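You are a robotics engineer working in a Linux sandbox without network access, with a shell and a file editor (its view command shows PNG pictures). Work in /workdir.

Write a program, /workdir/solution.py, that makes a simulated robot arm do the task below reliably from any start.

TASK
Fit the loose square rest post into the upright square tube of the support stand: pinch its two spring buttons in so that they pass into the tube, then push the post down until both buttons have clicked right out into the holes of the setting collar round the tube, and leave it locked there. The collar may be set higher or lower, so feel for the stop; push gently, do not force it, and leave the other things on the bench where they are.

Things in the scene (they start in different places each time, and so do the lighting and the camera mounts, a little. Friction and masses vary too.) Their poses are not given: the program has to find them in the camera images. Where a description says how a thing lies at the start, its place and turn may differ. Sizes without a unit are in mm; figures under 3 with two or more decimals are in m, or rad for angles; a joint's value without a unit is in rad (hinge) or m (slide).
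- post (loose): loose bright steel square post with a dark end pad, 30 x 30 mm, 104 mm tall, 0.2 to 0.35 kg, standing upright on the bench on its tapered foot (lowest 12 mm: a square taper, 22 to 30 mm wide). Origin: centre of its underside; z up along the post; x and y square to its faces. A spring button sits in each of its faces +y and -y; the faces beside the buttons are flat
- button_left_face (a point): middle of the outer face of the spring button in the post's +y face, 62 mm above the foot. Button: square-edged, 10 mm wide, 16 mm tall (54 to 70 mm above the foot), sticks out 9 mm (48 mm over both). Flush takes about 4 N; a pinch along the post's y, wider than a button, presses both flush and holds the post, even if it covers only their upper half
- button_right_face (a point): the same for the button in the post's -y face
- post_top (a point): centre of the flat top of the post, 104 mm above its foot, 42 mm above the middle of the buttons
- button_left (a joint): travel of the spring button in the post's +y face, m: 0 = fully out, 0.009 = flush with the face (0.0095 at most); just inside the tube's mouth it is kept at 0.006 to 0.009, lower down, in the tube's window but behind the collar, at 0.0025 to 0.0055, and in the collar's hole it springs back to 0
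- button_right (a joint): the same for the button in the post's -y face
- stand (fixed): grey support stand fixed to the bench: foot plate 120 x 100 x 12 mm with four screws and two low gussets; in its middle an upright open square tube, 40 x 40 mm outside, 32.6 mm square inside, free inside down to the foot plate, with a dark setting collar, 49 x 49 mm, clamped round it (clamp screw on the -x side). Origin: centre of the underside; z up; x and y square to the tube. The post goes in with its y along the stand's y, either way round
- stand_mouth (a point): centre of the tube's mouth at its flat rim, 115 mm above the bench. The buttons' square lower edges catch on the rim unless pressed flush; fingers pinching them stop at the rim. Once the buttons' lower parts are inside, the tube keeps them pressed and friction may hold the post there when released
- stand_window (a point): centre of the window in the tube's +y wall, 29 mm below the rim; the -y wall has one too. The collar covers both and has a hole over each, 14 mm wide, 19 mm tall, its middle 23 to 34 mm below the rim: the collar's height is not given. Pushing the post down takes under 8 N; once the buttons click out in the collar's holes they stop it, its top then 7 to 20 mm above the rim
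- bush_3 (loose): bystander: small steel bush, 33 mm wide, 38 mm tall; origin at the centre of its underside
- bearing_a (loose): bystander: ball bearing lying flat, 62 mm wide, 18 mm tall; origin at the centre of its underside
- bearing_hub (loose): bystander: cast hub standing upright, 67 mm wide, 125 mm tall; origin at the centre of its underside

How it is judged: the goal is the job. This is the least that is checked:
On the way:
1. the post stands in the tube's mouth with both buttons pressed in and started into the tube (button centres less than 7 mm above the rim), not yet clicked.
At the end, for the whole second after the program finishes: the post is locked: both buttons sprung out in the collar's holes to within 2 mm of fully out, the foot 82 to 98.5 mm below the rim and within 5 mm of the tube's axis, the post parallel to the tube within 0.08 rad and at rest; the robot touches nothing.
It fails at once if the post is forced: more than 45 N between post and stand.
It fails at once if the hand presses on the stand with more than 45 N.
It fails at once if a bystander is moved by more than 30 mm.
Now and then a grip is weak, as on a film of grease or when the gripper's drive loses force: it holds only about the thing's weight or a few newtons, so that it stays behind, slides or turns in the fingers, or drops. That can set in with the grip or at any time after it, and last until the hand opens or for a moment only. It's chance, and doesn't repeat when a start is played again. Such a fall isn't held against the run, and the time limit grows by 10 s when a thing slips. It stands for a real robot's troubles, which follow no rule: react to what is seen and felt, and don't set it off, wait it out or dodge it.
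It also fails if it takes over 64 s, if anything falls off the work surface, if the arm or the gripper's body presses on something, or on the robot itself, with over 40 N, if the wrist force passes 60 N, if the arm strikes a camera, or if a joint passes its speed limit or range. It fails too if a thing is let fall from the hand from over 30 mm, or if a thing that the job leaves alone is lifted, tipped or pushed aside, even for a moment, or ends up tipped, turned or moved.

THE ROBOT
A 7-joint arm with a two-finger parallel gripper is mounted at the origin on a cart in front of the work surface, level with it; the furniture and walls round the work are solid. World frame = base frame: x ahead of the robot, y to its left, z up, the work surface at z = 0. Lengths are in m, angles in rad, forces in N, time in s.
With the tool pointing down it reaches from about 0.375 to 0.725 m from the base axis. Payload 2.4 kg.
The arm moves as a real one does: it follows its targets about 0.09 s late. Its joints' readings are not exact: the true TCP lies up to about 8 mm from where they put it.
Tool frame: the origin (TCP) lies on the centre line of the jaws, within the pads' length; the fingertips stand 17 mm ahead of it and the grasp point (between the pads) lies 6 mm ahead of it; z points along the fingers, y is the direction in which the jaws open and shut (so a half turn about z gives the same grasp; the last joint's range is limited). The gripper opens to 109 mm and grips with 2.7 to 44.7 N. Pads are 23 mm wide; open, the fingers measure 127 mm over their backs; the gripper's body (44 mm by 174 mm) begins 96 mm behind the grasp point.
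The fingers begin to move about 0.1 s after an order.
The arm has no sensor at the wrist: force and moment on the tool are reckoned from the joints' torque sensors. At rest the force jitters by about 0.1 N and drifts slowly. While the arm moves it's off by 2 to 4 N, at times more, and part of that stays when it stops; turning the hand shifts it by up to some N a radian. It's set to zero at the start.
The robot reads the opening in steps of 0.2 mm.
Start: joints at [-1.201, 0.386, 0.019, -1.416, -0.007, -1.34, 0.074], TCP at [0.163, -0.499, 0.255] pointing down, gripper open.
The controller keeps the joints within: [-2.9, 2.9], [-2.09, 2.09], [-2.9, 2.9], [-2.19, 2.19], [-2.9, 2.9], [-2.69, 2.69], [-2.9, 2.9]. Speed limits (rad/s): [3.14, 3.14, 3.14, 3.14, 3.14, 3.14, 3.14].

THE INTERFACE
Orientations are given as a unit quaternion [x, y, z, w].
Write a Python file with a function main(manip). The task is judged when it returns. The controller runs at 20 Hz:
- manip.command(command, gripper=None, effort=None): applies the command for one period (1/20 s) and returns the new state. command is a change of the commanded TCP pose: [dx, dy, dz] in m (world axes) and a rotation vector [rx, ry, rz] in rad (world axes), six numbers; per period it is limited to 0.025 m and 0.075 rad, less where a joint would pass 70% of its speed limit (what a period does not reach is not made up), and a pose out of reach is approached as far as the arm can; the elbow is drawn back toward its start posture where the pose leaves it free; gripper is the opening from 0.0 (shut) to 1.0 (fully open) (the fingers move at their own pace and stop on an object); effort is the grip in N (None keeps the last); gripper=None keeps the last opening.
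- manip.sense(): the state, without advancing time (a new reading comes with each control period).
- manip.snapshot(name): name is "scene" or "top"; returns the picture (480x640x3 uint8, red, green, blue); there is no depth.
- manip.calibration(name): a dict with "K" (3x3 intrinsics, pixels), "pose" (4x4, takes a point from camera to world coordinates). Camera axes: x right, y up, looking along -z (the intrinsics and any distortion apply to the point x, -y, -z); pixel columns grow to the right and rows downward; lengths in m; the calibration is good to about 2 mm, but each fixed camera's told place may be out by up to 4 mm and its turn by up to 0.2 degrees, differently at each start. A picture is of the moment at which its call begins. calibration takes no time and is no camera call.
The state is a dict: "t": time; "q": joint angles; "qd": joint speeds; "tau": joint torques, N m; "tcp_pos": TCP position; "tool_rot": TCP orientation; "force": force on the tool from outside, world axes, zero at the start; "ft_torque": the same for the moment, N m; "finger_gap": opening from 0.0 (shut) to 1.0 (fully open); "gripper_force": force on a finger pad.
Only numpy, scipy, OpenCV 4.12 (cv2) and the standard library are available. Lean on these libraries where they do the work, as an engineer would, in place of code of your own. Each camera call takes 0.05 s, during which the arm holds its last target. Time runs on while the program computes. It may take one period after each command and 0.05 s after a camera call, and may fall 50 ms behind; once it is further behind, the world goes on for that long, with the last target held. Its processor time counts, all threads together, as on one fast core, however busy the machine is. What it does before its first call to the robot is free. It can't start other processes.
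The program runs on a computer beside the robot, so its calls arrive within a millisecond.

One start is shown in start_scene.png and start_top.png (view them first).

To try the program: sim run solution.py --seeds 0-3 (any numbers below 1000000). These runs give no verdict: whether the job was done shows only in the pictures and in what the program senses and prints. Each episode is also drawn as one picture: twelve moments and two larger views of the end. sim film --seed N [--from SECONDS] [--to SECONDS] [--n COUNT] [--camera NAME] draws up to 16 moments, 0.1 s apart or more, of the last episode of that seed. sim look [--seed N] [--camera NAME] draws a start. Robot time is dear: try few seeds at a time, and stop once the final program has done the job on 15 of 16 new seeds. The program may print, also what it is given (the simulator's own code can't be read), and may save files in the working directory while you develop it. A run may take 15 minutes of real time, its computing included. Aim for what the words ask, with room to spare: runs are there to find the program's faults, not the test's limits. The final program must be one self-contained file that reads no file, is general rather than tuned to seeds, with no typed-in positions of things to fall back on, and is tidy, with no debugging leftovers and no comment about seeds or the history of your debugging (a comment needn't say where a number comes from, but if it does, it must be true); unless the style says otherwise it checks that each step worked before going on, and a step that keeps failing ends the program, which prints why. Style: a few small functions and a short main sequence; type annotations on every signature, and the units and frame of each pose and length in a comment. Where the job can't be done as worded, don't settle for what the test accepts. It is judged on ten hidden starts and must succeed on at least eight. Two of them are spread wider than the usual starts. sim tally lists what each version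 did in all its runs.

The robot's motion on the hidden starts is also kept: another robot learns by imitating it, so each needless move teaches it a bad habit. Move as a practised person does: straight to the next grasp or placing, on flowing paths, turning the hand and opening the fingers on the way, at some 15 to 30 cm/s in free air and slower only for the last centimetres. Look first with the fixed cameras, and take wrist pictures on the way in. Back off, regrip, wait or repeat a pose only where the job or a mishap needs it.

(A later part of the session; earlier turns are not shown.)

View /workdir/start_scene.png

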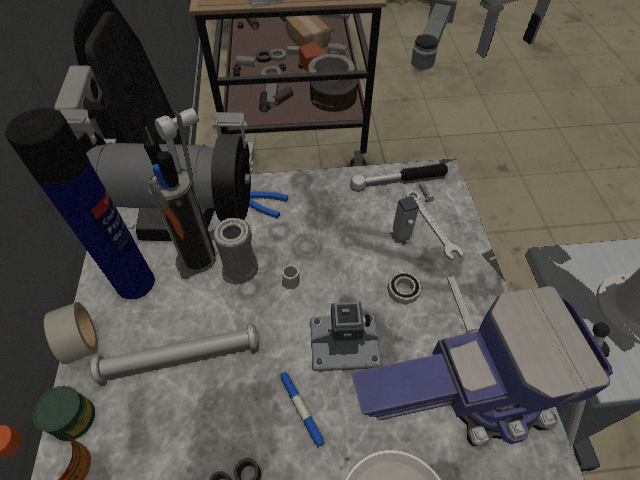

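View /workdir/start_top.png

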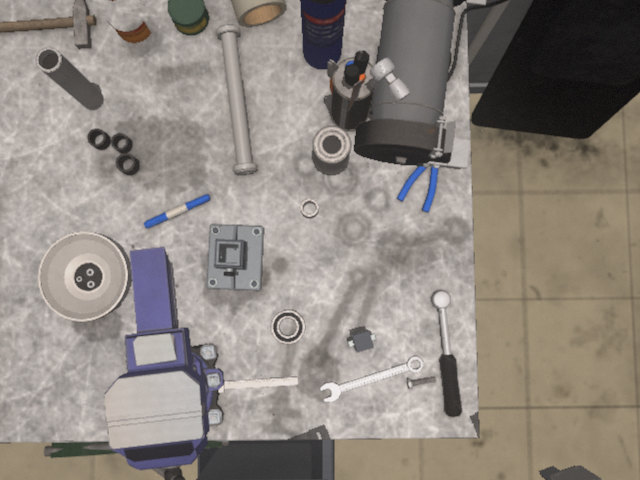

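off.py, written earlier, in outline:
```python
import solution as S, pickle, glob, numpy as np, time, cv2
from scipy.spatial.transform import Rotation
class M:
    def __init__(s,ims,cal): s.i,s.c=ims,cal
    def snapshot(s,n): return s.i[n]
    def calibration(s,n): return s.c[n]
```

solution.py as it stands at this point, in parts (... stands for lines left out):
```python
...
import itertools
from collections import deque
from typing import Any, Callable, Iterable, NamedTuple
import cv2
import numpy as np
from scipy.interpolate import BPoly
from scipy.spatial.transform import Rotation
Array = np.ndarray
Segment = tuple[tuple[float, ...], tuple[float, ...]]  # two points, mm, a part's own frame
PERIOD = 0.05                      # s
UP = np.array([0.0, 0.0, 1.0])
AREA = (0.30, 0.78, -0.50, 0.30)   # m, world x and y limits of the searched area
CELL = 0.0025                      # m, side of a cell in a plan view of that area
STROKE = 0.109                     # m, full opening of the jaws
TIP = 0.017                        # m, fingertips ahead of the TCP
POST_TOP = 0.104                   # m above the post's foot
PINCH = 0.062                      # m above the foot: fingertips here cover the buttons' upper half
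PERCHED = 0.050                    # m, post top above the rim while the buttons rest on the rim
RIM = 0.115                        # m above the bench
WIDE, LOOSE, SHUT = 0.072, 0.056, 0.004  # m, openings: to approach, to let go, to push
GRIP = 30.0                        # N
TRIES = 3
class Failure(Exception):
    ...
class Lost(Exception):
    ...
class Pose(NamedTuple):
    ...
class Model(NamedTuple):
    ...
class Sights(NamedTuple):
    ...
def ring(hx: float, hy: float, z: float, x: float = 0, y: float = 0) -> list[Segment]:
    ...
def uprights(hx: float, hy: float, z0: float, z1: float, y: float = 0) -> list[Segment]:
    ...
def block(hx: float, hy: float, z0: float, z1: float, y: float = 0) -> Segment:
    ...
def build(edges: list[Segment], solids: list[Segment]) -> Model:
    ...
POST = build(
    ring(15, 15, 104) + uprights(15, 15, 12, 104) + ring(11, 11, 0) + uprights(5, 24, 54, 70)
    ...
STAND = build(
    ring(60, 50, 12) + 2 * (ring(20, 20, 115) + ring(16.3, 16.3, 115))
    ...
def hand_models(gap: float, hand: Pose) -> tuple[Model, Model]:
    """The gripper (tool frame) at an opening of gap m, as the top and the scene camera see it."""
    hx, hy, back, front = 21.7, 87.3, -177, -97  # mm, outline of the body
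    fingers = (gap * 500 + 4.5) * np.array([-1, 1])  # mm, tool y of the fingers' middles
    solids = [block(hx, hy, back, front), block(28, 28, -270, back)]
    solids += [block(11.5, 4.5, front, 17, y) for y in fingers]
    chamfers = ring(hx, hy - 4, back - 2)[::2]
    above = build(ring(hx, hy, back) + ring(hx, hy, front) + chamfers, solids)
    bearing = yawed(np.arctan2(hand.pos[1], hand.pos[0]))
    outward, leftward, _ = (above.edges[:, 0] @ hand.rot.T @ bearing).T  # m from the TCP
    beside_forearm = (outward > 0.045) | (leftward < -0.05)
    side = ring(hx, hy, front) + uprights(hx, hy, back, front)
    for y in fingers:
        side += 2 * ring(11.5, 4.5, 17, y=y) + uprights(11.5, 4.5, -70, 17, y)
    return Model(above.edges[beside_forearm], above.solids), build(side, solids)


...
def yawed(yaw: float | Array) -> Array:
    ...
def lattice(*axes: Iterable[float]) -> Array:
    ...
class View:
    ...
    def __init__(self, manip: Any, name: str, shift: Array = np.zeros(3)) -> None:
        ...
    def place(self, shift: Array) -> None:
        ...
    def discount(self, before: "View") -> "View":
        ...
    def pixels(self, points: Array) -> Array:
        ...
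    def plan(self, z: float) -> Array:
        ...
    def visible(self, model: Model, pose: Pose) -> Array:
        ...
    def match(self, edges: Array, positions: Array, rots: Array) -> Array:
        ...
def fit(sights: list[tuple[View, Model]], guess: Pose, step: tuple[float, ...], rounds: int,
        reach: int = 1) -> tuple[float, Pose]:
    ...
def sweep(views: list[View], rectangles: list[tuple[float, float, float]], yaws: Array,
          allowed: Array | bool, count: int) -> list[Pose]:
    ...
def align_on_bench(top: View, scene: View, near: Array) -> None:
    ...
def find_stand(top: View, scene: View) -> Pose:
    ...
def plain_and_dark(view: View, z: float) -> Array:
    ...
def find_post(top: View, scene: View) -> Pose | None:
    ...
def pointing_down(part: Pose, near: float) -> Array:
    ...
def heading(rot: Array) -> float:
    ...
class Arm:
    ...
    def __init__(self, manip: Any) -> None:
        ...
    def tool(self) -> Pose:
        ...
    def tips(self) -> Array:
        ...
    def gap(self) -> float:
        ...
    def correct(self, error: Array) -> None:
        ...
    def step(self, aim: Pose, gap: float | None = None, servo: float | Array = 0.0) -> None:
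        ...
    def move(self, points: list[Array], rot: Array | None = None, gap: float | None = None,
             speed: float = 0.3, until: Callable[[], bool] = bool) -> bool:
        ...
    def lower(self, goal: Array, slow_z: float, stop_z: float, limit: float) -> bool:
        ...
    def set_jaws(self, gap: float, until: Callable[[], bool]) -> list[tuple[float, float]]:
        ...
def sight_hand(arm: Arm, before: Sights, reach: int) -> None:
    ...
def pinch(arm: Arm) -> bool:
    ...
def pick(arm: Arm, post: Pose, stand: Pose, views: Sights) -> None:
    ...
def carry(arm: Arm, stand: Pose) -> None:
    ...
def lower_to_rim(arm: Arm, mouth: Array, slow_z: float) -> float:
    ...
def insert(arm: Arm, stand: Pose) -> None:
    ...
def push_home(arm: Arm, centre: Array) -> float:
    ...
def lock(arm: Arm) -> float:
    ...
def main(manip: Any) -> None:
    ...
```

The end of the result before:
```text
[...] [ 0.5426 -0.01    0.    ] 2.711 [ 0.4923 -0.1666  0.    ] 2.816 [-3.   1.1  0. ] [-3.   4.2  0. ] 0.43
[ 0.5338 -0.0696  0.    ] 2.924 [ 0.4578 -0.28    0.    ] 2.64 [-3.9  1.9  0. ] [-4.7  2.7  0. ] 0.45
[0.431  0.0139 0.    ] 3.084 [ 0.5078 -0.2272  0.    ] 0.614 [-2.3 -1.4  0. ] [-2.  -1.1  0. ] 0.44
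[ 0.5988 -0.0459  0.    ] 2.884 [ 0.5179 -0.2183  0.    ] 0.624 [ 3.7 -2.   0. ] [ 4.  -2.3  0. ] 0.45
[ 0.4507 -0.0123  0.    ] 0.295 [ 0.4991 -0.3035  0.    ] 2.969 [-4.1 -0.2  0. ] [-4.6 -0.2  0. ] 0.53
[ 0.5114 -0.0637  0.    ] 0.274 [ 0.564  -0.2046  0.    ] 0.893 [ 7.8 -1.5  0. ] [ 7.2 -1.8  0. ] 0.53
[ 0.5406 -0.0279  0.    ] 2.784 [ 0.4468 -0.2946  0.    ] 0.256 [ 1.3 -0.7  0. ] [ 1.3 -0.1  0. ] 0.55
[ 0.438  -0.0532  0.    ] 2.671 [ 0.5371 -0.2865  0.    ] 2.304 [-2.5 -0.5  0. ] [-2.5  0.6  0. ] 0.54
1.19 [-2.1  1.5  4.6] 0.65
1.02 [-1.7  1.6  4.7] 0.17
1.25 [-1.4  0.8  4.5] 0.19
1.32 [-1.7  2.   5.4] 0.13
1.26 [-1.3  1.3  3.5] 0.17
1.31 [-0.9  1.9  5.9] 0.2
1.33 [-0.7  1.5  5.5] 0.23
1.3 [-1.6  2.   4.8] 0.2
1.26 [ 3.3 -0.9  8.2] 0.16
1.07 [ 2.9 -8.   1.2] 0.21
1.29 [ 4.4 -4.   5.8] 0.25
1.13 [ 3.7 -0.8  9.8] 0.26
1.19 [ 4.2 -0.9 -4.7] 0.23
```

```bash
cd /workdir; export OMP_NUM_THREADS=1; cat > t9.py <<'E'
from off import *
cal,log,shots=pickle.load(open('data/explore.pkl','rb'));d0=shots[0];sh=np.array([.0078,0,0]);ims=[]
for d in shots[1:5]:
    m=M(d,cal);tool=S.Pose(d['s']['tcp_pos'],Rotation.from_quat(d['s']['tool_rot']).as_matrix())
    si=list(zip((S.View(m,'top').discount(S.View(M(d0,cal),'top')),S.View(m,'scene',sh).discount(S.View(M(d0,cal),'scene'))),S.hand_models(d['s']['finger_gap']*.109,tool)))
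    sc,p=S.fit(si,tool,(.002,.002,.0013,0),7,7)
    ims.append(np.vstack([draw(*si[0],p,32,7,(0,.07,-.17)),draw(*si[1],p,45,5,(0,0,-.04))]))
    for v,mm in si: print(v.match(v.visible(mm,p),np.array([tool.pos+[.0035,y*.001,.008+(y+1.5)*.001] for y in range(-10,5)]),p.rot[None]).round(2))
cv2.imwrite('m.png',np.hstack(ims))
E
python3 t9.py
```

View /workdir/m.png

```text
[0.43 0.48 0.51 0.54 0.62 0.68 0.69 0.74 0.98 1.16 1.2  1.13 0.99 0.9
 0.87]
[1.09 1.18 1.27 1.34 1.39 1.41 1.44 1.42 1.39 1.34 1.27 1.19 1.11 1.03
 0.92]
[0.53 0.67 0.76 0.78 0.77 0.81 0.76 0.84 0.85 0.76 0.59 0.51 0.58 0.58
 0.55]
[1.28 1.29 1.29 1.3  1.3  1.28 1.25 1.22 1.18 1.13 1.07 1.   0.92 0.84
 0.76]
[0.83 0.82 0.83 0.88 0.91 1.18 1.33 1.38 1.4  1.31 1.12 0.84 0.49 0.33
 0.4 ]
[1.12 1.14 1.16 1.17 1.17 1.15 1.13 1.11 1.07 1.02 0.96 0.92 0.87 0.82
 0.78]
[0.49 0.57 0.61 0.66 0.7  0.78 0.82 1.03 1.19 1.24 1.12 0.89 0.65 0.44
 0.34]
[1.   1.02 1.04 1.05 1.06 1.07 1.06 1.06 1.04 1.02 0.99 0.96 0.91 0.86
 0.81]
```

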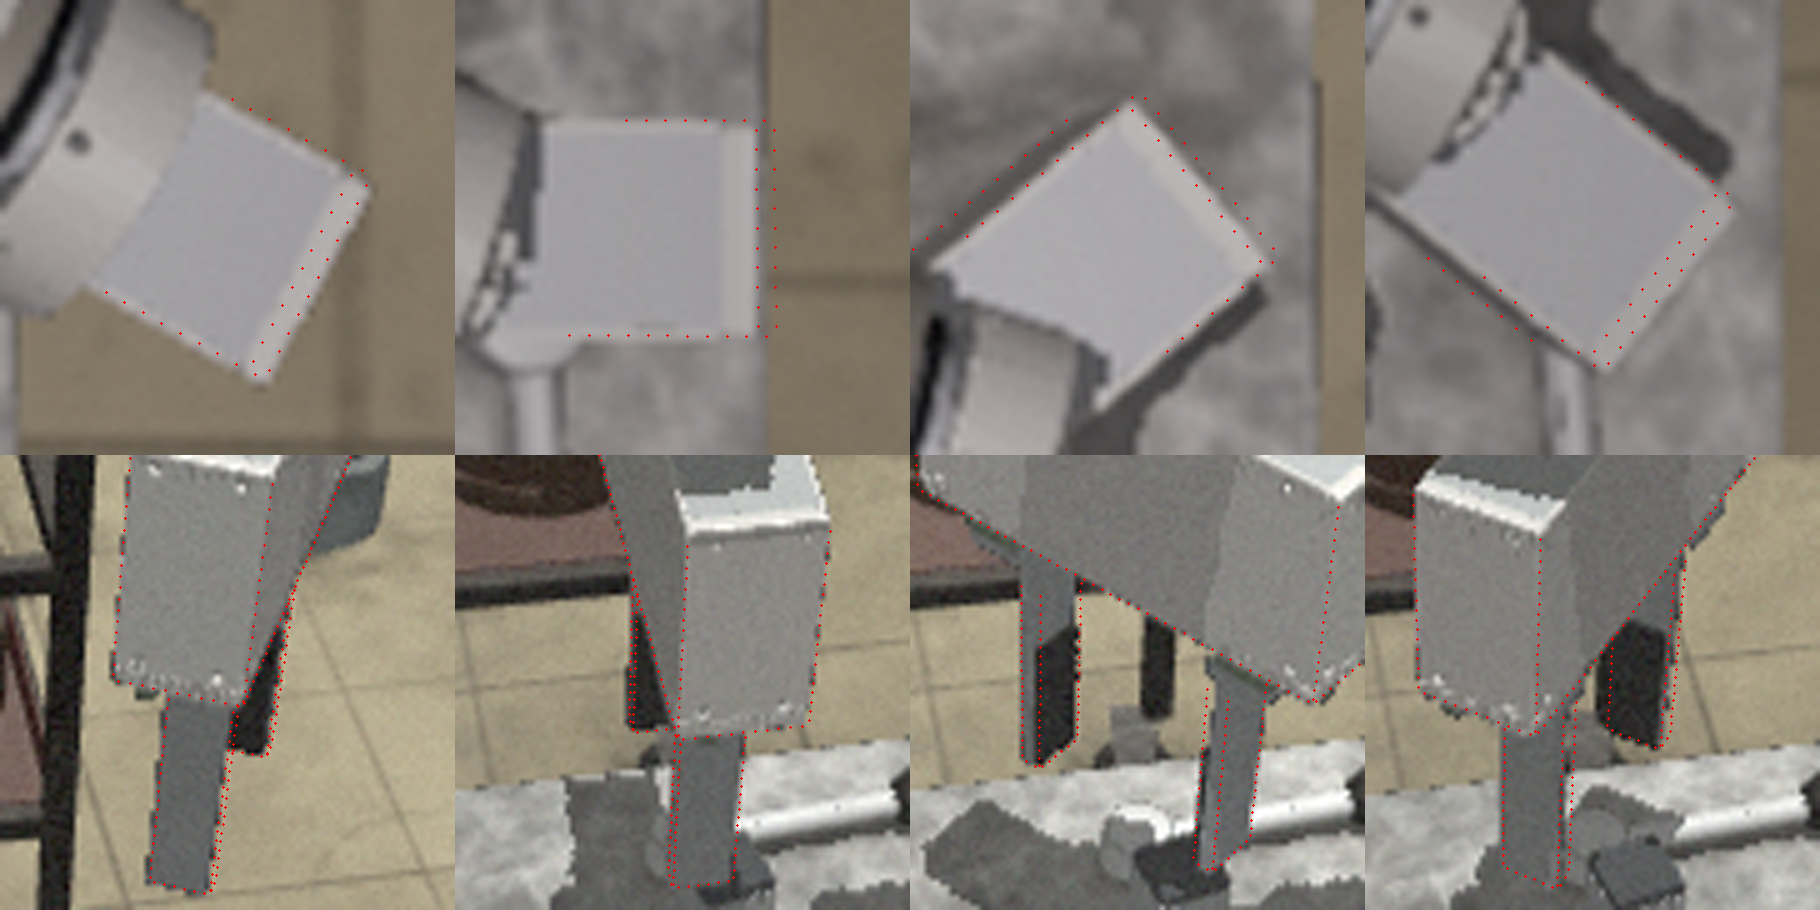

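```bash
cd /workdir; export OMP_NUM_THREADS=1; python3 - <<'E'
s=open('solution.py').read()
s=s.replace("chamfers = ring(hx, hy - 4, back - 2)[::2]","ends = ring(hx, hy, back)[::2]").replace("+ chamfers, solids","+ ends, solids").replace("21.7, 87.3","21.4, 87.3")
open('solution.py','w').write(s)
E
python3 off.py | tail -13; cat solution.py wrap.txt > dev.py; sim run dev.py --seeds 0-2
```

```text
1.35 [-2.   1.2  5.6] 0.3
1.12 [-1.9  0.2  2.2] 0.23
1.39 [-1.1  3.4  7.7] 0.16
1.42 [-1.8  1.7  5.1] 0.14
1.44 [-1.2  1.3  4.9] 0.2
1.47 [-0.6  1.9  5.4] 0.18
1.48 [-0.7  1.4  4.7] 0.14
1.43 [-1.5  1.7  4.2] 0.19
1.46 [ 2.6 -2.   6.5] 0.19
1.19 [ 4.1 -3.2  5.3] 0.18
1.4 [ 3.7 -2.4  5.7] 0.17
1.2 [ 3.2 -2.2  6.1] 0.25
1.36 [ 4.  -1.1 -6.3] 0.22
seed 0: ran (10.92 s, 0.32 s of it while the program computed)
  peaks (forces smoothed over 0.04 s; joint_speed as a share of its limit): {'wrist_N': 20.36, 'joint_speed': 0.35}
  printed:
    hand 1.13 [ 5.6 -1.5  6.9]
    hand 1.35 [ 4.9 -2.6  7.5]
    insert 0.003321849784613362 0.02983537190082644
    push -3.67583807183991e-05
    Giving up: the post went past the collar's holes.
    data/r_1799222963.14.pkl
seed 1: ran (12.27 s, 0.28 s of it while the program computed)
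  peaks (forces smoothed over 0.04 s; joint_speed as a share of its limit): {'wrist_N': 13.23, 'joint_speed': 0.15}
  printed:
    hand 1.03 [-1.3  1.3  5.8]
    hand 1.48 [-1.1  1.5  5.4]
    insert 0.0016866243849061463 0.0302497520661157
    push 0.01164489069724016
    Locked: the post stopped with its top 12 mm above the rim.
    data/r_1799222962.95.pkl
seed 2: ran (11.43 s, 0.18 s of it while the program computed)
  peaks (forces smoothed over 0.04 s; joint_speed as a share of its limit): {'wrist_N': 14.46, 'joint_speed': 0.18}
  printed:
    hand 1.15 [ 3.6 -2.2  7.3]
    hand 1.37 [ 3.9 -1.9  5. ]
    insert 0.0012677658314477203 0.02983537190082644
    push 0.015782924976891252
    Locked: the post stopped with its top 16 mm above the rim.
    data/r_1799222969.20.pkl
seed 0 drawn, picture: /workdir/pics/film_17_0.png
seed 1 drawn, picture: /workdir/pics/film_17_1.png
seed 2 drawn, picture: /workdir/pics/film_17_2.png
3 run
```

View /workdir/pics/film_17_0.png

```bash
cd /workdir; cat > lg.py <<'E'
import pickle,sys,numpy as np
r=pickle.load(open(sys.argv[1],'rb'));a,b=map(float,sys.argv[2:4])
for tag,c,s in r['log']:
    if a<=s['t']<=b: print(f"{s['t']:.2f} {tag[-26:]:26}",(c[:3]*1e3).round(1),(s['tcp_pos']*1e3).round(1),s['force'].round(1),round(s['finger_gap']*109,1),round(s['gripper_force'],1))
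E
python3 lg.py data/r_1799222963.14.pkl 2.3 12; echo; python3 lg.py data/r_1799222969.20.pkl 8 12
```

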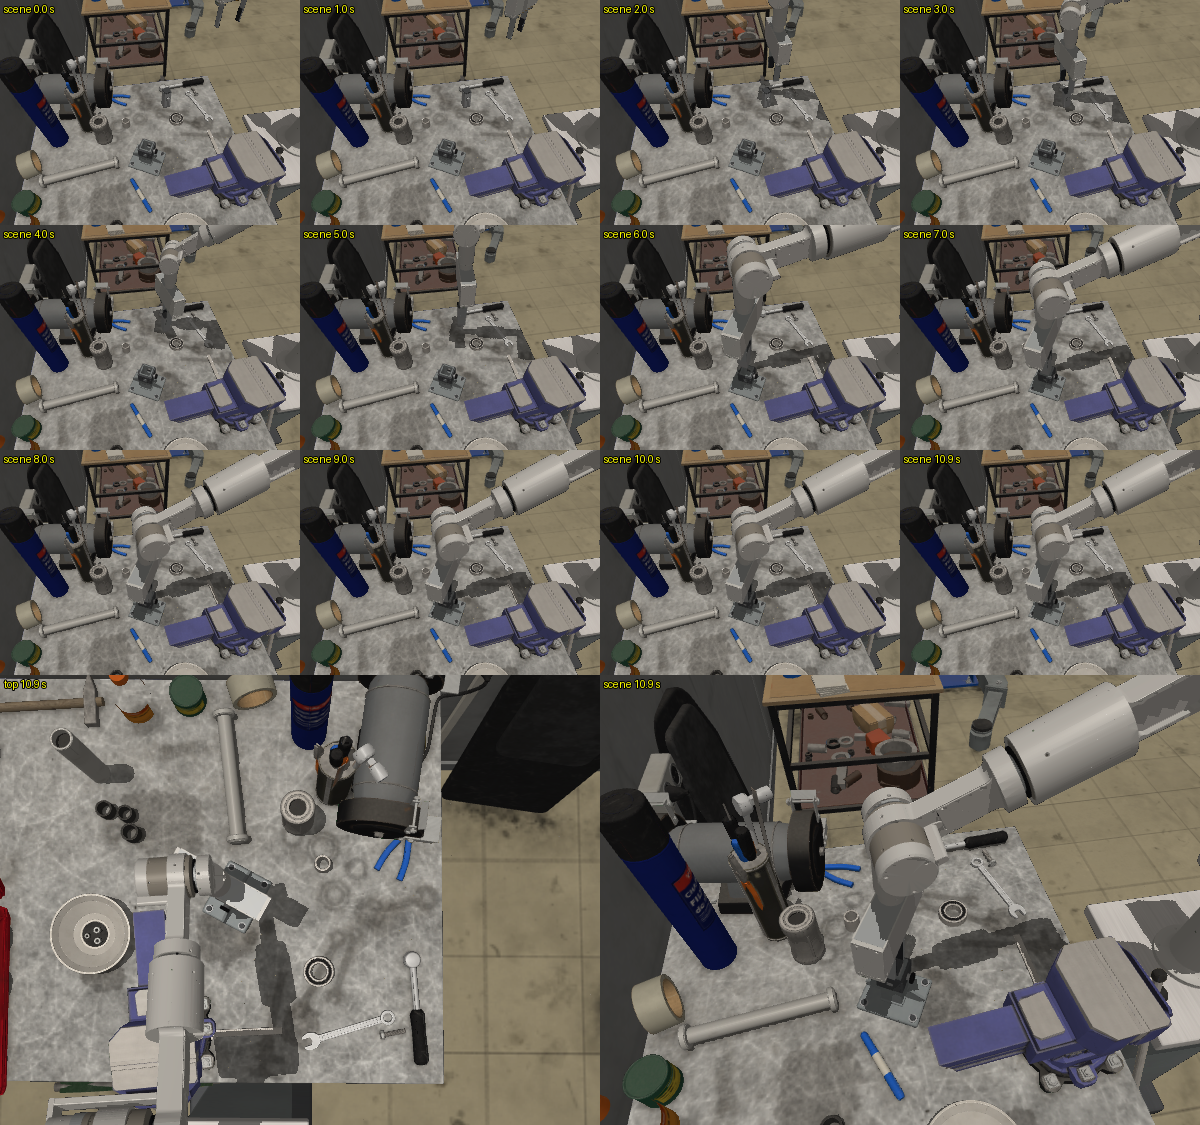

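```text
2.34 pick/move                  [ 0.5  0.1 -2.9] [ 484.2 -267.2  156.9] [-7.2 -2.5 -2.1] 72.1 0.0
2.39 pick/move                  [-0.1 -0.1 -1.9] [ 485.6 -267.5  154. ] [-7.9 -3.2 -2.7] 72.1 0.0
2.44 pick/move                  [-0.3  0.1 -0.9] [ 485.8 -268.3  151.7] [-7.7 -3.1 -2. ] 72.1 0.0
2.49 pick/sight_hand            [-0.3  0.3 -0.3] [ 485.  -269.1  150.1] [-7.4 -3.8 -2.7] 72.1 0.0
2.76 pick/move                  [-0.1  0.7 -0.6] [ 481.2 -271.7  148.3] [-6.5 -3.7 -1.8] 72.1 0.0
2.81 pick/move                  [-0.2  0.8 -1.7] [ 481.8 -270.5  147.9] [-6.8 -3.8 -1.6] 72.1 0.0
2.86 pick/move                  [-0.5  0.9 -2.8] [ 482.1 -269.2  146.6] [-7.2 -4.  -1. ] 72.1 0.0
2.91 pick/move                  [-0.7  0.8 -4. ] [ 482.1 -267.9  144.4] [-6.1 -4.4 -0.8] 72.1 0.0
2.96 pick/move                  [-0.9  0.2 -5.2] [ 481.9 -266.5  141. ] [-6.  -3.5 -0. ] 72.1 0.0
3.01 pick/move                  [-0.6  0.2 -6.1] [ 481.6 -265.2  136.4] [-6.8 -3.2 -1. ] 72.1 0.0
3.06 pick/move                  [-0.4  0.1 -6.7] [ 481.3 -264.   130.9] [-4.3 -2.8 -1.6] 72.1 0.0
3.11 pick/move                  [-0.2  0.1 -7. ] [ 481.3 -262.8  124.6] [-5.  -2.9 -1.6] 72.1 0.0
3.16 pick/move                  [-0.1  0.  -7.2] [ 481.7 -261.6  117.8] [-6.2 -4.8 -1.9] 72.1 0.0
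3.21 pick/move                  [-0.1  0.  -7. ] [ 482.2 -260.4  110.8] [-6.1 -3.9 -1.4] 72.1 0.0
3.26 pick/move                  [-0.   0.  -6.7] [ 482.1 -260.1  103.7] [-6.5 -3.7  0. ] 72.1 0.0
3.31 pick/move                  [-0.   0.  -6.1] [ 481.8 -260.3   96.9] [-7.3 -4.  -1.1] 72.1 0.0
3.36 pick/move                  [-0.   0.  -5.3] [ 481.6 -260.4   90.5] [-8.3 -4.5 -0.7] 72.1 0.0
3.41 pick/move                  [-0.5 -0.6 -4.3] [ 481.4 -260.6   84.8] [-8.7 -3.7 -0.8] 72.1 0.0
3.46 pick/move                  [-0.5 -0.6 -3.2] [ 480.9 -261.3   80. ] [-8.7 -2.8 -0. ] 72.1 0.0
3.51 pick/move                  [-0.4 -0.6 -1.9] [ 480.  -262.5   76.2] [-8.8 -2.3 -0.5] 72.1 0.0
3.56 pick/move                  [-0.2 -0.6 -0.6] [ 479.2 -263.7   73.6] [-8.9 -2.5 -0.9] 72.1 0.0
3.61 pick/pinch/set_jaws        [0. 0. 0.] [ 478.6 -264.9   72.3] [-8.9 -2.7 -1.7] 72.1 0.0
3.66 pick/pinch/set_jaws        [0. 0. 0.] [ 478.  -266.    71.7] [-8.2 -3.3 -1.6] 72.1 0.0
3.71 pick/pinch/set_jaws        [0. 0. 0.] [ 477.2 -267.    71.5] [-8.3 -3.  -1.5] 68.8 0.0
3.76 pick/pinch/set_jaws        [0. 0. 0.] [ 476.4 -267.8   71.3] [-8.3 -2.7 -1.8] 63.0 0.0
3.81 pick/pinch/set_jaws        [0. 0. 0.] [ 475.5 -267.9   71.2] [-9.1 -2.2 -0.6] 56.1 0.8
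3.86 pick/pinch/set_jaws        [0. 0. 0.] [ 476.2 -267.3   71.1] [-8.1 -3.6 -0.9] 48.9 0.2
3.91 pick/pinch/set_jaws        [0. 0. 0.] [ 476.5 -266.8   71.2] [-8.2 -3.7 -1.7] 41.6 2.4
3.96 pick/pinch/set_jaws        [0. 0. 0.] [ 476.9 -266.4   71.2] [-8.6 -3.7 -1.7] 34.4 3.5
4.01 pick/pinch/set_jaws        [0. 0. 0.] [ 477.1 -266.3   71.2] [-8.8 -3.  -1.7] 30.0 29.6
4.06 carry/move                 [0.4 0.2 0.8] [ 477.2 -266.3   71.2] [-8.9 -2.9 -3. ] 30.0 29.6
4.11 carry/move                 [0.4 0.2 1.9] [ 477.4 -266.2   71.5] [-8.6 -3.  -3.6] 30.0 29.6
4.16 carry/move                 [0.3 0.2 3.1] [ 477.6 -266.2   72.4] [-8.2 -3.2 -3.4] 30.0 29.6
4.21 carry/move                 [0.3 0.2 4.3] [ 477.7 -266.    73.8] [-7.8 -2.6 -4.5] 30.0 29.6
4.26 carry/move                 [0.  0.  5.1] [ 477.7 -265.8   76.9] [-6.4 -3.8 -4.3] 30.0 29.6
4.31 carry/move                 [0.  0.1 6.2] [ 477.9 -266.    81.6] [-6.7 -3.6 -5.8] 30.0 29.6
4.36 carry/move                 [0.1 0.2 7.3] [ 478.3 -266.    87.7] [-8.1 -3.9 -6.4] 30.0 29.6
4.41 carry/move                 [0.2 0.4 8.2] [ 478.7 -265.8   94.8] [-8.5 -3.1 -5.9] 30.0 29.6
4.46 carry/move                 [0.4 0.8 9.2] [ 479.  -265.6  102.7] [-6.4 -3.8 -4. ] 30.0 29.6
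4.51 carry/move                 [ 0.7  1.5 10. ] [ 479.3 -265.   111.4] [-7.1 -4.4 -3.1] 30.0 29.6
4.56 carry/move                 [ 1.2  2.4 10.6] [ 479.8 -264.   120.9] [-7.  -3.2 -3.8] 30.0 29.6
4.61 carry/move                 [ 1.8  3.8 10.9] [ 480.7 -262.2  131.1] [-8.8 -3.  -3.4] 30.0 29.6
4.66 carry/move                 [ 2.6  5.6 10.7] [ 482.1 -259.4  141.7] [-8.4 -3.9 -4. ] 30.0 29.6
4.71 carry/move                 [ 3.5  7.4 10. ] [ 484.3 -255.1  152.4] [-7.1 -3.2 -1.8] 30.0 29.6
4.76 carry/move                 [4.3 9.1 9. ] [ 487.2 -249.3  162.8] [-6.5 -4.  -4.6] 30.0 29.6
4.81 carry/move                 [ 4.9 10.4  7.8] [ 490.8 -241.8  172.4] [-7.9 -3.3 -3.1] 30.0 29.6
4.86 carry/move                 [ 5.4 11.4  6.8] [ 495.1 -232.8  181. ] [-7.4 -4.3 -3.7] 30.0 29.6
4.91 carry/move                 [ 5.7 12.1  5.8] [ 500.3 -222.2  188.5] [-7.2 -2.9 -3.5] 30.0 29.6
4.96 carry/move                 [ 6.  12.6  4.9] [ 506.2 -209.9  194.9] [-8.2 -2.6 -4.3] 30.0 29.6
5.01 carry/move                 [ 6.1 12.9  4.2] [ 512.8 -196.2  200.3] [-7.  -1.9 -4. ] 30.0 29.6
5.06 carry/move                 [ 6.2 13.   3.6] [ 519.  -182.7  205. ] [-5.3 -2.8 -2.9] 30.0 29.6
5.11 carry/move                 [ 6.2 13.   3.1] [ 525.2 -169.2  209.4] [-7.8 -2.1 -3.6] 30.0 29.6
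5.16 carry/move                 [ 6.1 13.   2.6] [ 531.5 -155.8  213.9] [-8.5 -2.8 -2.7] 30.0 29.6
5.21 carry/move                 [ 6.  12.8  2.2] [ 537.8 -142.4  217.6] [-7.5 -2.7 -2. ] 30.0 29.6
5.26 carry/move                 [ 5.9 12.5  1.8] [ 544.  -128.8  220.3] [-6.  -2.5 -2.2] 30.0 29.6
5.31 carry/move                 [ 5.7 12.1  1.5] [ 549.9 -116.   222.4] [-4.3 -1.  -4.8] 30.0 29.6
5.36 carry/move                 [ 5.5 11.7  1.2] [ 555.6 -103.7  224.2] [-6.1 -0.7 -2.6] 30.0 29.6
5.41 carry/move                 [ 5.3 11.1  0.9] [561.1 -91.7 225.6] [-5.6 -1.  -2.6] 30.0 29.6
5.46 carry/move                 [ 5.  10.5  0.6] [566.5 -80.2 226.7] [-6.  -1.8 -3. ] 30.0 29.6
5.51 carry/move                 [4.7 9.9 0.4] [571.6 -69.1 227.4] [-5.2 -1.4 -4.3] 30.0 29.6
5.56 carry/move                 [4.3 9.1 0.1] [576.3 -58.7 227.9] [-5.6 -0.6 -3.3] 30.0 29.6
5.61 carry/move                 [ 3.9  8.3 -0.1] [580.8 -49.1 228.2] [-6.1  0.1 -2.9] 30.0 29.6
5.66 carry/move                 [ 3.5  7.5 -0.3] [584.9 -40.1 228.2] [-5.1 -0.9 -3.3] 30.0 29.6
5.71 carry/move                 [ 3.1  6.5 -0.5] [588.6 -32.1 228. ] [-3.9 -1.8 -3.7] 30.0 29.6
5.76 carry/move                 [ 2.6  5.6 -0.7] [591.8 -24.9 227.6] [-4.7  0.2 -3.2] 30.0 29.6
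5.81 carry/move                 [ 2.2  4.6 -0.9] [594.7 -18.6 227. ] [-5.3  1.4 -3.9] 30.0 29.6
5.86 carry/move                 [ 1.7  3.  -1.6] [597.1 -13.4 226.1] [-4.1  1.  -3.3] 30.0 29.6
5.91 carry/move                 [ 1.1  1.8 -1.8] [599.1  -9.3 224.9] [-4.4 -0.1 -2.9] 30.0 29.6
5.96 carry/move                 [ 0.4  0.4 -1.7] [600.6  -6.9 223.1] [-4.2 -0.8 -3.3] 30.0 29.6
6.01 carry/move                 [ 0.1 -0.2 -0.8] [601.7  -6.1 221.2] [-4.3  0.5 -3.8] 30.0 29.6
6.06 sight_hand                 [-0.1 -0.2 -0.2] [602.2  -6.5 220. ] [-4.5  0.4 -3.8] 30.0 29.6
6.27 insert/lower_to_rim/lower  [ 0.1  0.5 -1.3] [602.2  -9.  218.8] [-4.5 -0.  -4.4] 30.0 29.6
6.32 insert/lower_to_rim/lower  [ 0.1  0.7 -2.5] [602.6  -9.3 218.2] [-4.   0.6 -3.4] 30.0 29.6
6.37 insert/lower_to_rim/lower  [-0.1  0.7 -3.8] [602.7  -9.5 216.3] [-3.6  0.5 -3.2] 30.0 29.6
6.42 insert/lower_to_rim/lower  [-0.1  0.7 -5. ] [602.6  -9.8 213. ] [-4.6 -0.1 -2.9] 30.0 29.6
6.47 insert/lower_to_rim/lower  [-0.1  0.7 -5.3] [602.3  -9.9 208.5] [-4.9  0.2 -2.4] 30.0 29.6
6.52 insert/lower_to_rim/lower  [-0.   0.6 -4.4] [602.   -9.6 203.4] [-4.9 -0.6 -2.9] 30.0 29.6
6.57 insert/lower_to_rim/lower  [ 0.1  0.6 -3.6] [601.8  -8.3 198.5] [-5.4 -0.4 -3.7] 30.0 29.6
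6.62 insert/lower_to_rim/lower  [ 0.1  0.6 -3. ] [601.7  -7.1 194.2] [-5.3  0.5 -3. ] 30.0 29.6
6.67 insert/lower_to_rim/lower  [ 0.1  0.3 -2.5] [601.8  -5.9 190.8] [-5.   0.8 -3. ] 30.0 29.6
6.72 insert/lower_to_rim/lower  [ 0.1  0.1 -2.5] [601.9  -4.9 188. ] [-5.   1.1 -3.3] 30.0 29.6
6.77 insert/lower_to_rim/lower  [ 0.   0.  -2.5] [602.1  -4.  185.4] [-5.5  0.6 -3.7] 30.0 29.6
6.82 insert/lower_to_rim/lower  [ 0.   0.  -2.5] [602.2  -3.  182.9] [-6.   0.9 -3.7] 30.0 29.6
6.87 insert/lower_to_rim/lower  [ 0.   0.  -2.5] [601.5  -3.1 180.6] [-7.9  0.3 -2.4] 30.0 29.6
6.92 insert/lower_to_rim/lower  [-0.   0.  -2.5] [600.9  -3.7 178.1] [-8.8  1.  -0.4] 30.0 29.6
6.97 insert/lower_to_rim/lower  [-0.   0.  -2.5] [600.2  -4.2 175.4] [-10.9   1.1   0.4] 30.0 29.6
7.02 insert/lower_to_rim/lower  [-0.1  0.  -2.5] [600.   -4.6 173.1] [-10.8   0.2  -1.6] 29.8 29.9
7.07 insert/lower_to_rim/lower  [-0.1  0.  -2.5] [599.8  -4.5 170.1] [-11.2   0.3  -2.7] 29.8 29.9
7.12 insert/lower_to_rim/lower  [-0.1  0.  -2.5] [599.7  -4.5 167.3] [-11.2   1.   -1.8] 29.8 29.9
7.17 insert/lower_to_rim/lower  [-0.1  0.  -2.5] [599.7  -4.4 164.7] [-11.1   1.1  -0.9] 29.8 29.9
7.22 insert/lower_to_rim/lower  [-0.2  0.  -2.5] [599.6  -4.4 162.2] [-10.6   1.5  -1.7] 29.8 29.9
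7.27 insert/lower_to_rim/lower  [-0.2  0.  -2.5] [599.5  -4.4 159.7] [-10.1   1.4  -2. ] 29.8 29.9
7.32 insert/lower_to_rim/lower  [-0.1  0.  -2.5] [599.4  -4.4 157.2] [-9.7 -0.2 -2.3] 29.8 29.9
7.37 insert/lower_to_rim/lower  [-0.1  0.  -2.5] [599.3  -4.3 154.7] [-9.9 -0.  -2.2] 29.8 29.9
7.42 insert/lower_to_rim/lower  [-0.1  0.  -2.5] [599.2  -4.3 152.2] [-10.   -0.7  -2.5] 29.8 29.9
7.47 insert/lower_to_rim/lower  [-0.1  0.  -2.5] [599.1  -4.3 149.7] [-8.7 -1.1 -3. ] 29.8 29.9
7.52 insert/lower_to_rim/lower  [-0.1  0.  -2.5] [599.   -4.2 147.3] [-8.4 -0.2 -2.3] 29.8 29.9
7.57 insert/lower_to_rim/lower  [-0.1  0.  -2.5] [599.   -4.2 144.8] [-8.5  0.3 -2. ] 29.8 29.9
7.62 insert/lower_to_rim/lower  [-0.1  0.  -2.5] [598.9  -4.2 142.3] [-8.1  0.5 -2.4] 29.8 29.9
7.67 insert/lower_to_rim/lower  [-0.1  0.  -2.5] [598.8  -4.1 139.8] [-8.   0.9 -2.7] 29.8 29.9
7.72 insert/lower_to_rim/lower  [-0.   0.  -2.5] [598.8  -4.1 137.3] [-8.   0.9 -2.8] 29.8 29.9
7.77 insert/lower_to_rim/lower  [-0.   0.  -2.5] [598.7  -4.1 134.8] [-7.9  1.1 -2.8] 29.8 29.9
7.82 insert/lower_to_rim/lower  [-0.   0.  -2.3] [598.6  -4.1 132.3] [-8.2  0.6 -2.5] 29.8 29.9
7.87 insert/lower_to_rim/lower  [-0.   0.  -1.7] [598.6  -4.  129.9] [-8.   0.7 -2. ] 29.8 29.9
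7.92 insert/lower_to_rim/lower  [-0.   0.  -1.3] [598.5  -4.  127.9] [-8.   1.6  2.7] 29.8 34.3
7.97 insert/lower_to_rim/lower  [-0.   0.  -1.3] [598.5  -4.  127.9] [-11.    0.9  10.2] 29.8 36.4
8.02 insert/lower_to_rim/lower  [0.  0.  1.6] [598.5  -4.  127.9] [-11.7   0.1  11.8] 29.8 37.2
8.07 lock/push_home/set_jaws    [0. 0. 0.] [598.5  -4.  127.9] [-11.6   0.8  11.6] 29.8 37.2
8.12 lock/push_home/set_jaws    [0. 0. 0.] [598.5  -4.  127.9] [-11.5   0.9  11.5] 29.8 37.2
8.17 lock/push_home/set_jaws    [0. 0. 0.] [599.4  -3.1 127.8] [-8.6  3.8 11.9] 33.2 9.7
8.22 lock/push_home/set_jaws    [0. 0. 0.] [ 6.006e+02 -5.000e-01  1.279e+02] [-6.9  3.6 11.6] 39.0 9.3
8.27 lock/push_home/move        [-0.  -0.6  1.2] [602.1   2.3 128.1] [-5.3  7.8 11.2] 45.8 9.2
8.32 lock/push_home/move        [-0.3 -0.6  3.4] [602.6   2.7 128. ] [-5.1  4.7  6.8] 52.0 3.4
8.37 lock/push_home/move        [0.  0.  5.4] [6.026e+02 4.000e-01 1.285e+02] [-3.6 -1.6 -1.1] 54.7 0.0
8.42 lock/push_home/move        [ 2.2  6.  -9.4] [600.   -1.6 130. ] [-9.1 -0.5  1.5] 55.5 0.0
8.47 lock/push_home/set_jaws    [0. 0. 0.] [601.8  -3.1 129.3] [-4.6 -1.3 -0.5] 55.7 0.0
8.52 lock/push_home/set_jaws    [0. 0. 0.] [602.7  -1.6 128.2] [-4.7  0.5 -0.5] 55.9 0.0
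8.57 lock/push_home/set_jaws    [0. 0. 0.] [6.028e+02 3.000e-01 1.277e+02] [-4.6  0.7 -0.3] 52.8 0.0
8.62 lock/push_home/set_jaws    [0. 0. 0.] [6.017e+02 3.000e-01 1.279e+02] [-6.7 -4.6  0.4] 46.8 0.1
8.67 lock/push_home/set_jaws    [0. 0. 0.] [6.016e+02 2.000e-01 1.279e+02] [-7.1 -1.5  2. ] 40.0 1.4
8.72 lock/push_home/set_jaws    [0. 0. 0.] [600.3  -3.  128. ] [-9.8 -2.7  0.5] 32.9 1.8
8.77 lock/push_home/set_jaws    [0. 0. 0.] [599.8  -4.4 128. ] [-9.4 -0.6  3. ] 29.6 30.6
8.82 lock/push_home/set_jaws    [0. 0. 0.] [599.9  -4.3 128. ] [-10.9  -3.    5.1] 29.6 32.5
8.87 lock/push_home/set_jaws    [0. 0. 0.] [599.8  -4.4 128. ] [-9.  -1.   4.1] 29.6 31.9
8.92 lock/push_home/set_jaws    [0. 0. 0.] [599.8  -4.4 128. ] [-9.9 -1.8  3.8] 29.6 31.8
8.97 lock/push_home/set_jaws    [0. 0. 0.] [599.8  -4.4 128. ] [-9.9 -1.8  4.7] 29.6 31.9
9.02 lock/push_home/set_jaws    [0. 0. 0.] [599.8  -4.4 128. ] [-9.2 -1.5  4.3] 29.6 31.8
9.07 lock/push_home/set_jaws    [0. 0. 0.] [599.8  -4.4 128. ] [-9.6 -1.9  4.1] 29.6 31.8
9.12 lock/push_home/set_jaws    [0. 0. 0.] [599.8  -4.4 128. ] [-9.3 -1.9  3.5] 29.6 31.7
9.17 lock/push_home/set_jaws    [0. 0. 0.] [599.8  -4.4 128. ] [-9.8 -1.8  4.3] 29.6 31.8
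9.22 lock/push_home/set_jaws    [0. 0. 0.] [599.8  -4.4 128. ] [-9.8 -2.   4.2] 29.6 31.8
9.27 lock/push_home/set_jaws    [0. 0. 0.] [599.8  -4.4 128. ] [-9.6 -1.8  4.3] 29.6 31.8
9.32 lock/push_home/set_jaws    [0. 0. 0.] [599.8  -4.4 128. ] [-9.8 -1.8  4.1] 29.6 31.8
9.37 lock/push_home/set_jaws    [0. 0. 0.] [599.8  -4.4 128. ] [-9.6 -1.9  4.1] 29.6 31.8
9.42 lock/push_home/set_jaws    [0. 0. 0.] [599.8  -4.4 128. ] [-9.8 -1.8  4.1] 29.6 31.8
9.47 lock/push_home/lower       [-0.8 -2.1 -1.3] [599.8  -4.4 128. ] [-10.3  -2.    4.5] 29.6 31.9
9.52 lock/push_home/lower       [-0.5 -1.4 -1.3] [599.8  -4.4 127.9] [-11.6  -1.5   9.1] 29.6 32.8
9.57 lock/push_home/lower       [-0.3 -0.9 -1.3] [599.8  -4.5 127.8] [-13.2   0.2  18. ] 29.6 35.8
9.62 lock/push_home/lower       [0.  0.  3.1] [599.8  -4.5 127.8] [-13.5  -0.4  18.2] 29.6 36.4

8.03 lock/push_home/move        [0.  0.  5.4] [ 523.6 -105.2  170.3] [ 0.9  0.1 -0. ] 55.9 0.0
8.08 lock/push_home/move        [ 0.  -0.3  3.9] [ 523.7 -105.2  176.6] [0.2 1.3 1.6] 55.9 0.0
8.13 lock/push_home/move        [-0.  -0.3  1.7] [ 523.7 -105.2  181.5] [-0.2  0.8  1.5] 55.9 0.0
8.18 lock/push_home/set_jaws    [0. 0. 0.] [ 523.7 -105.3  184.6] [-0.2  0.2  0.9] 55.9 0.0
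8.23 lock/push_home/set_jaws    [0. 0. 0.] [ 523.6 -105.2  185.9] [-0.5  0.6  0.4] 55.9 0.0
8.28 lock/push_home/set_jaws    [0. 0. 0.] [ 523.3 -105.3  186.2] [-0.4  0.5  0.1] 52.8 0.0
8.33 lock/push_home/set_jaws    [0. 0. 0.] [ 523.1 -105.3  186.4] [-0.4  0.4 -0.4] 46.8 0.0
8.38 lock/push_home/set_jaws    [0. 0. 0.] [ 523.1 -105.4  186.5] [-0.5  0.4  0.1] 40.0 0.0
8.43 lock/push_home/set_jaws    [0. 0. 0.] [ 523.  -105.4  186.6] [-0.1  0.4 -0.1] 32.9 0.0
8.48 lock/push_home/set_jaws    [0. 0. 0.] [ 523.1 -105.5  186.7] [ 0.1  0.4 -0.1] 25.5 0.0
8.53 lock/push_home/lower       [ 0.1 -0.2 -1.3] [ 523.  -105.6  186.7] [-0.1  0.5 -0. ] 18.2 0.0
8.58 lock/push_home/lower       [ 0.1 -0.2 -2.5] [ 523.4 -105.7  186.8] [-0.4  0.4 -0.8] 11.0 0.0
8.63 lock/push_home/lower       [ 0.1 -0.2 -2.9] [ 524.6 -106.2  186.7] [ 0.1 -0.6  0.8] 6.4 0.0
8.68 lock/push_home/lower       [-0.2 -0.1 -2.5] [ 525.2 -106.5  184.9] [ 0.4 -0.   0.5] 4.8 0.0
8.73 lock/push_home/lower       [-0.3 -0.1 -2.5] [ 524.9 -106.5  182.1] [ 0.3 -0.2 -0.8] 4.4 0.0
8.78 lock/push_home/lower       [-0.3 -0.  -2.5] [ 524.  -106.6  179.2] [ 0.6 -0.8 -1.2] 4.1 0.0
8.83 lock/push_home/lower       [ 0.   0.  -2.5] [ 523.6 -106.6  176.2] [ 1.  -1.1  0.4] 3.9 0.0
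8.88 lock/push_home/lower       [ 0.   0.  -2.5] [ 523.3 -106.6  173.3] [ 1.4 -0.1 -0.1] 3.9 0.0
8.93 lock/push_home/lower       [ 0.   0.  -2.5] [ 523.2 -106.6  170.5] [ 2.2 -0.  -0.7] 3.9 0.0
8.98 lock/push_home/lower       [ 0.   0.  -2.5] [ 523.  -106.6  167.7] [ 1.8  0.2 -0.3] 3.9 0.0
9.03 lock/push_home/lower       [ 0.   0.  -2.5] [ 523.  -106.6  165. ] [ 0.5  0.  -0.9] 3.9 0.0
9.08 lock/push_home/lower       [ 0.   0.  -2.5] [ 522.9 -106.6  162.3] [ 0.9  0.7 -0.3] 3.9 0.0
9.13 lock/push_home/lower       [ 0.   0.  -2.5] [ 522.8 -106.5  159.7] [ 0.3 -0.2 -0.3] 3.9 0.0
9.18 lock/push_home/lower       [ 0.   0.  -2.3] [ 522.8 -106.5  157.1] [ 0.3 -0.9 -0.4] 3.9 0.0
9.23 lock/push_home/lower       [ 0.   0.  -1.7] [ 522.7 -106.5  154.7] [ 0.2 -0.8 -0.7] 3.9 0.0
9.28 lock/push_home/lower       [ 0.   0.  -1.3] [ 522.7 -106.5  152.6] [ 0.7 -1.1 -1. ] 3.9 0.0
9.33 lock/push_home/lower       [ 0.   0.  -1.3] [ 522.7 -106.5  151. ] [ 0.3 -0.8 -0.7] 3.9 0.0
9.38 lock/push_home/lower       [ 0.   0.  -1.3] [ 522.7 -106.5  149.6] [-0.5 -0.2 -0.1] 3.9 0.0
9.43 lock/push_home/lower       [ 0.   0.  -1.3] [ 522.7 -106.6  148.4] [-0.  -0.3  0.2] 3.9 0.0
9.48 lock/push_home/lower       [ 0.   0.  -1.3] [ 522.7 -106.6  147.1] [-0.6 -0.6  0.3] 3.9 0.0
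9.53 lock/push_home/lower       [ 0.   0.  -1.3] [ 522.7 -106.6  145.9] [-0.7 -1.5  0.5] 3.9 0.0
9.58 lock/push_home/lower       [ 0.   0.  -1.3] [ 522.7 -106.5  144.6] [-0.7 -0.8  0.4] 3.9 0.0
9.63 lock/push_home/lower       [ 0.   0.  -1.3] [ 522.7 -106.6  144.1] [-2.  -0.   9.2] 3.9 4.0
9.68 lock/push_home/lower       [ 0.   0.  -1.3] [ 523.1 -106.7  144.1] [-2.9 -0.1 15.2] 3.9 7.1
9.73 lock/push_home/lower       [0.  0.  4.8] [ 523.3 -106.7  144.1] [-3.  -0.3 15.9] 3.9 7.4
9.78 move                       [0.1 0.  0.6] [ 522.8 -106.5  144.1] [-2.4 -0.1 11.3] 3.9 5.2
9.83 move                       [ 0.2 -0.   3.1] [ 522.3 -106.3  144.2] [-0.9 -0.5  4.1] 3.9 1.7
9.88 move                       [0.  0.  5.6] [ 521.5 -106.   144.7] [-0.3 -0.1 -1.5] 3.9 0.0
9.93 move                       [ 0.  -0.   7.2] [ 520.6 -106.1  148.1] [-1.3 -0.8 -1.9] 3.9 0.0
9.98 move                       [0.  0.  8.2] [ 521.  -106.5  154.4] [ 0.3 -1.3 -1.3] 3.9 0.0
10.03 move                       [0.  0.  8.5] [ 521.3 -106.9  162.1] [-0.4  0.6  0.5] 3.9 0.0
10.08 move                       [0.  0.  8.2] [ 521.5 -107.2  170.3] [ 0.3  0.4 -1.6] 3.9 0.0
10.13 move                       [ -2.3  -0.4 -16.2] [ 522.5 -107.6  177. ] [ 1.2 -1.1  2.3] 3.9 0.0
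```

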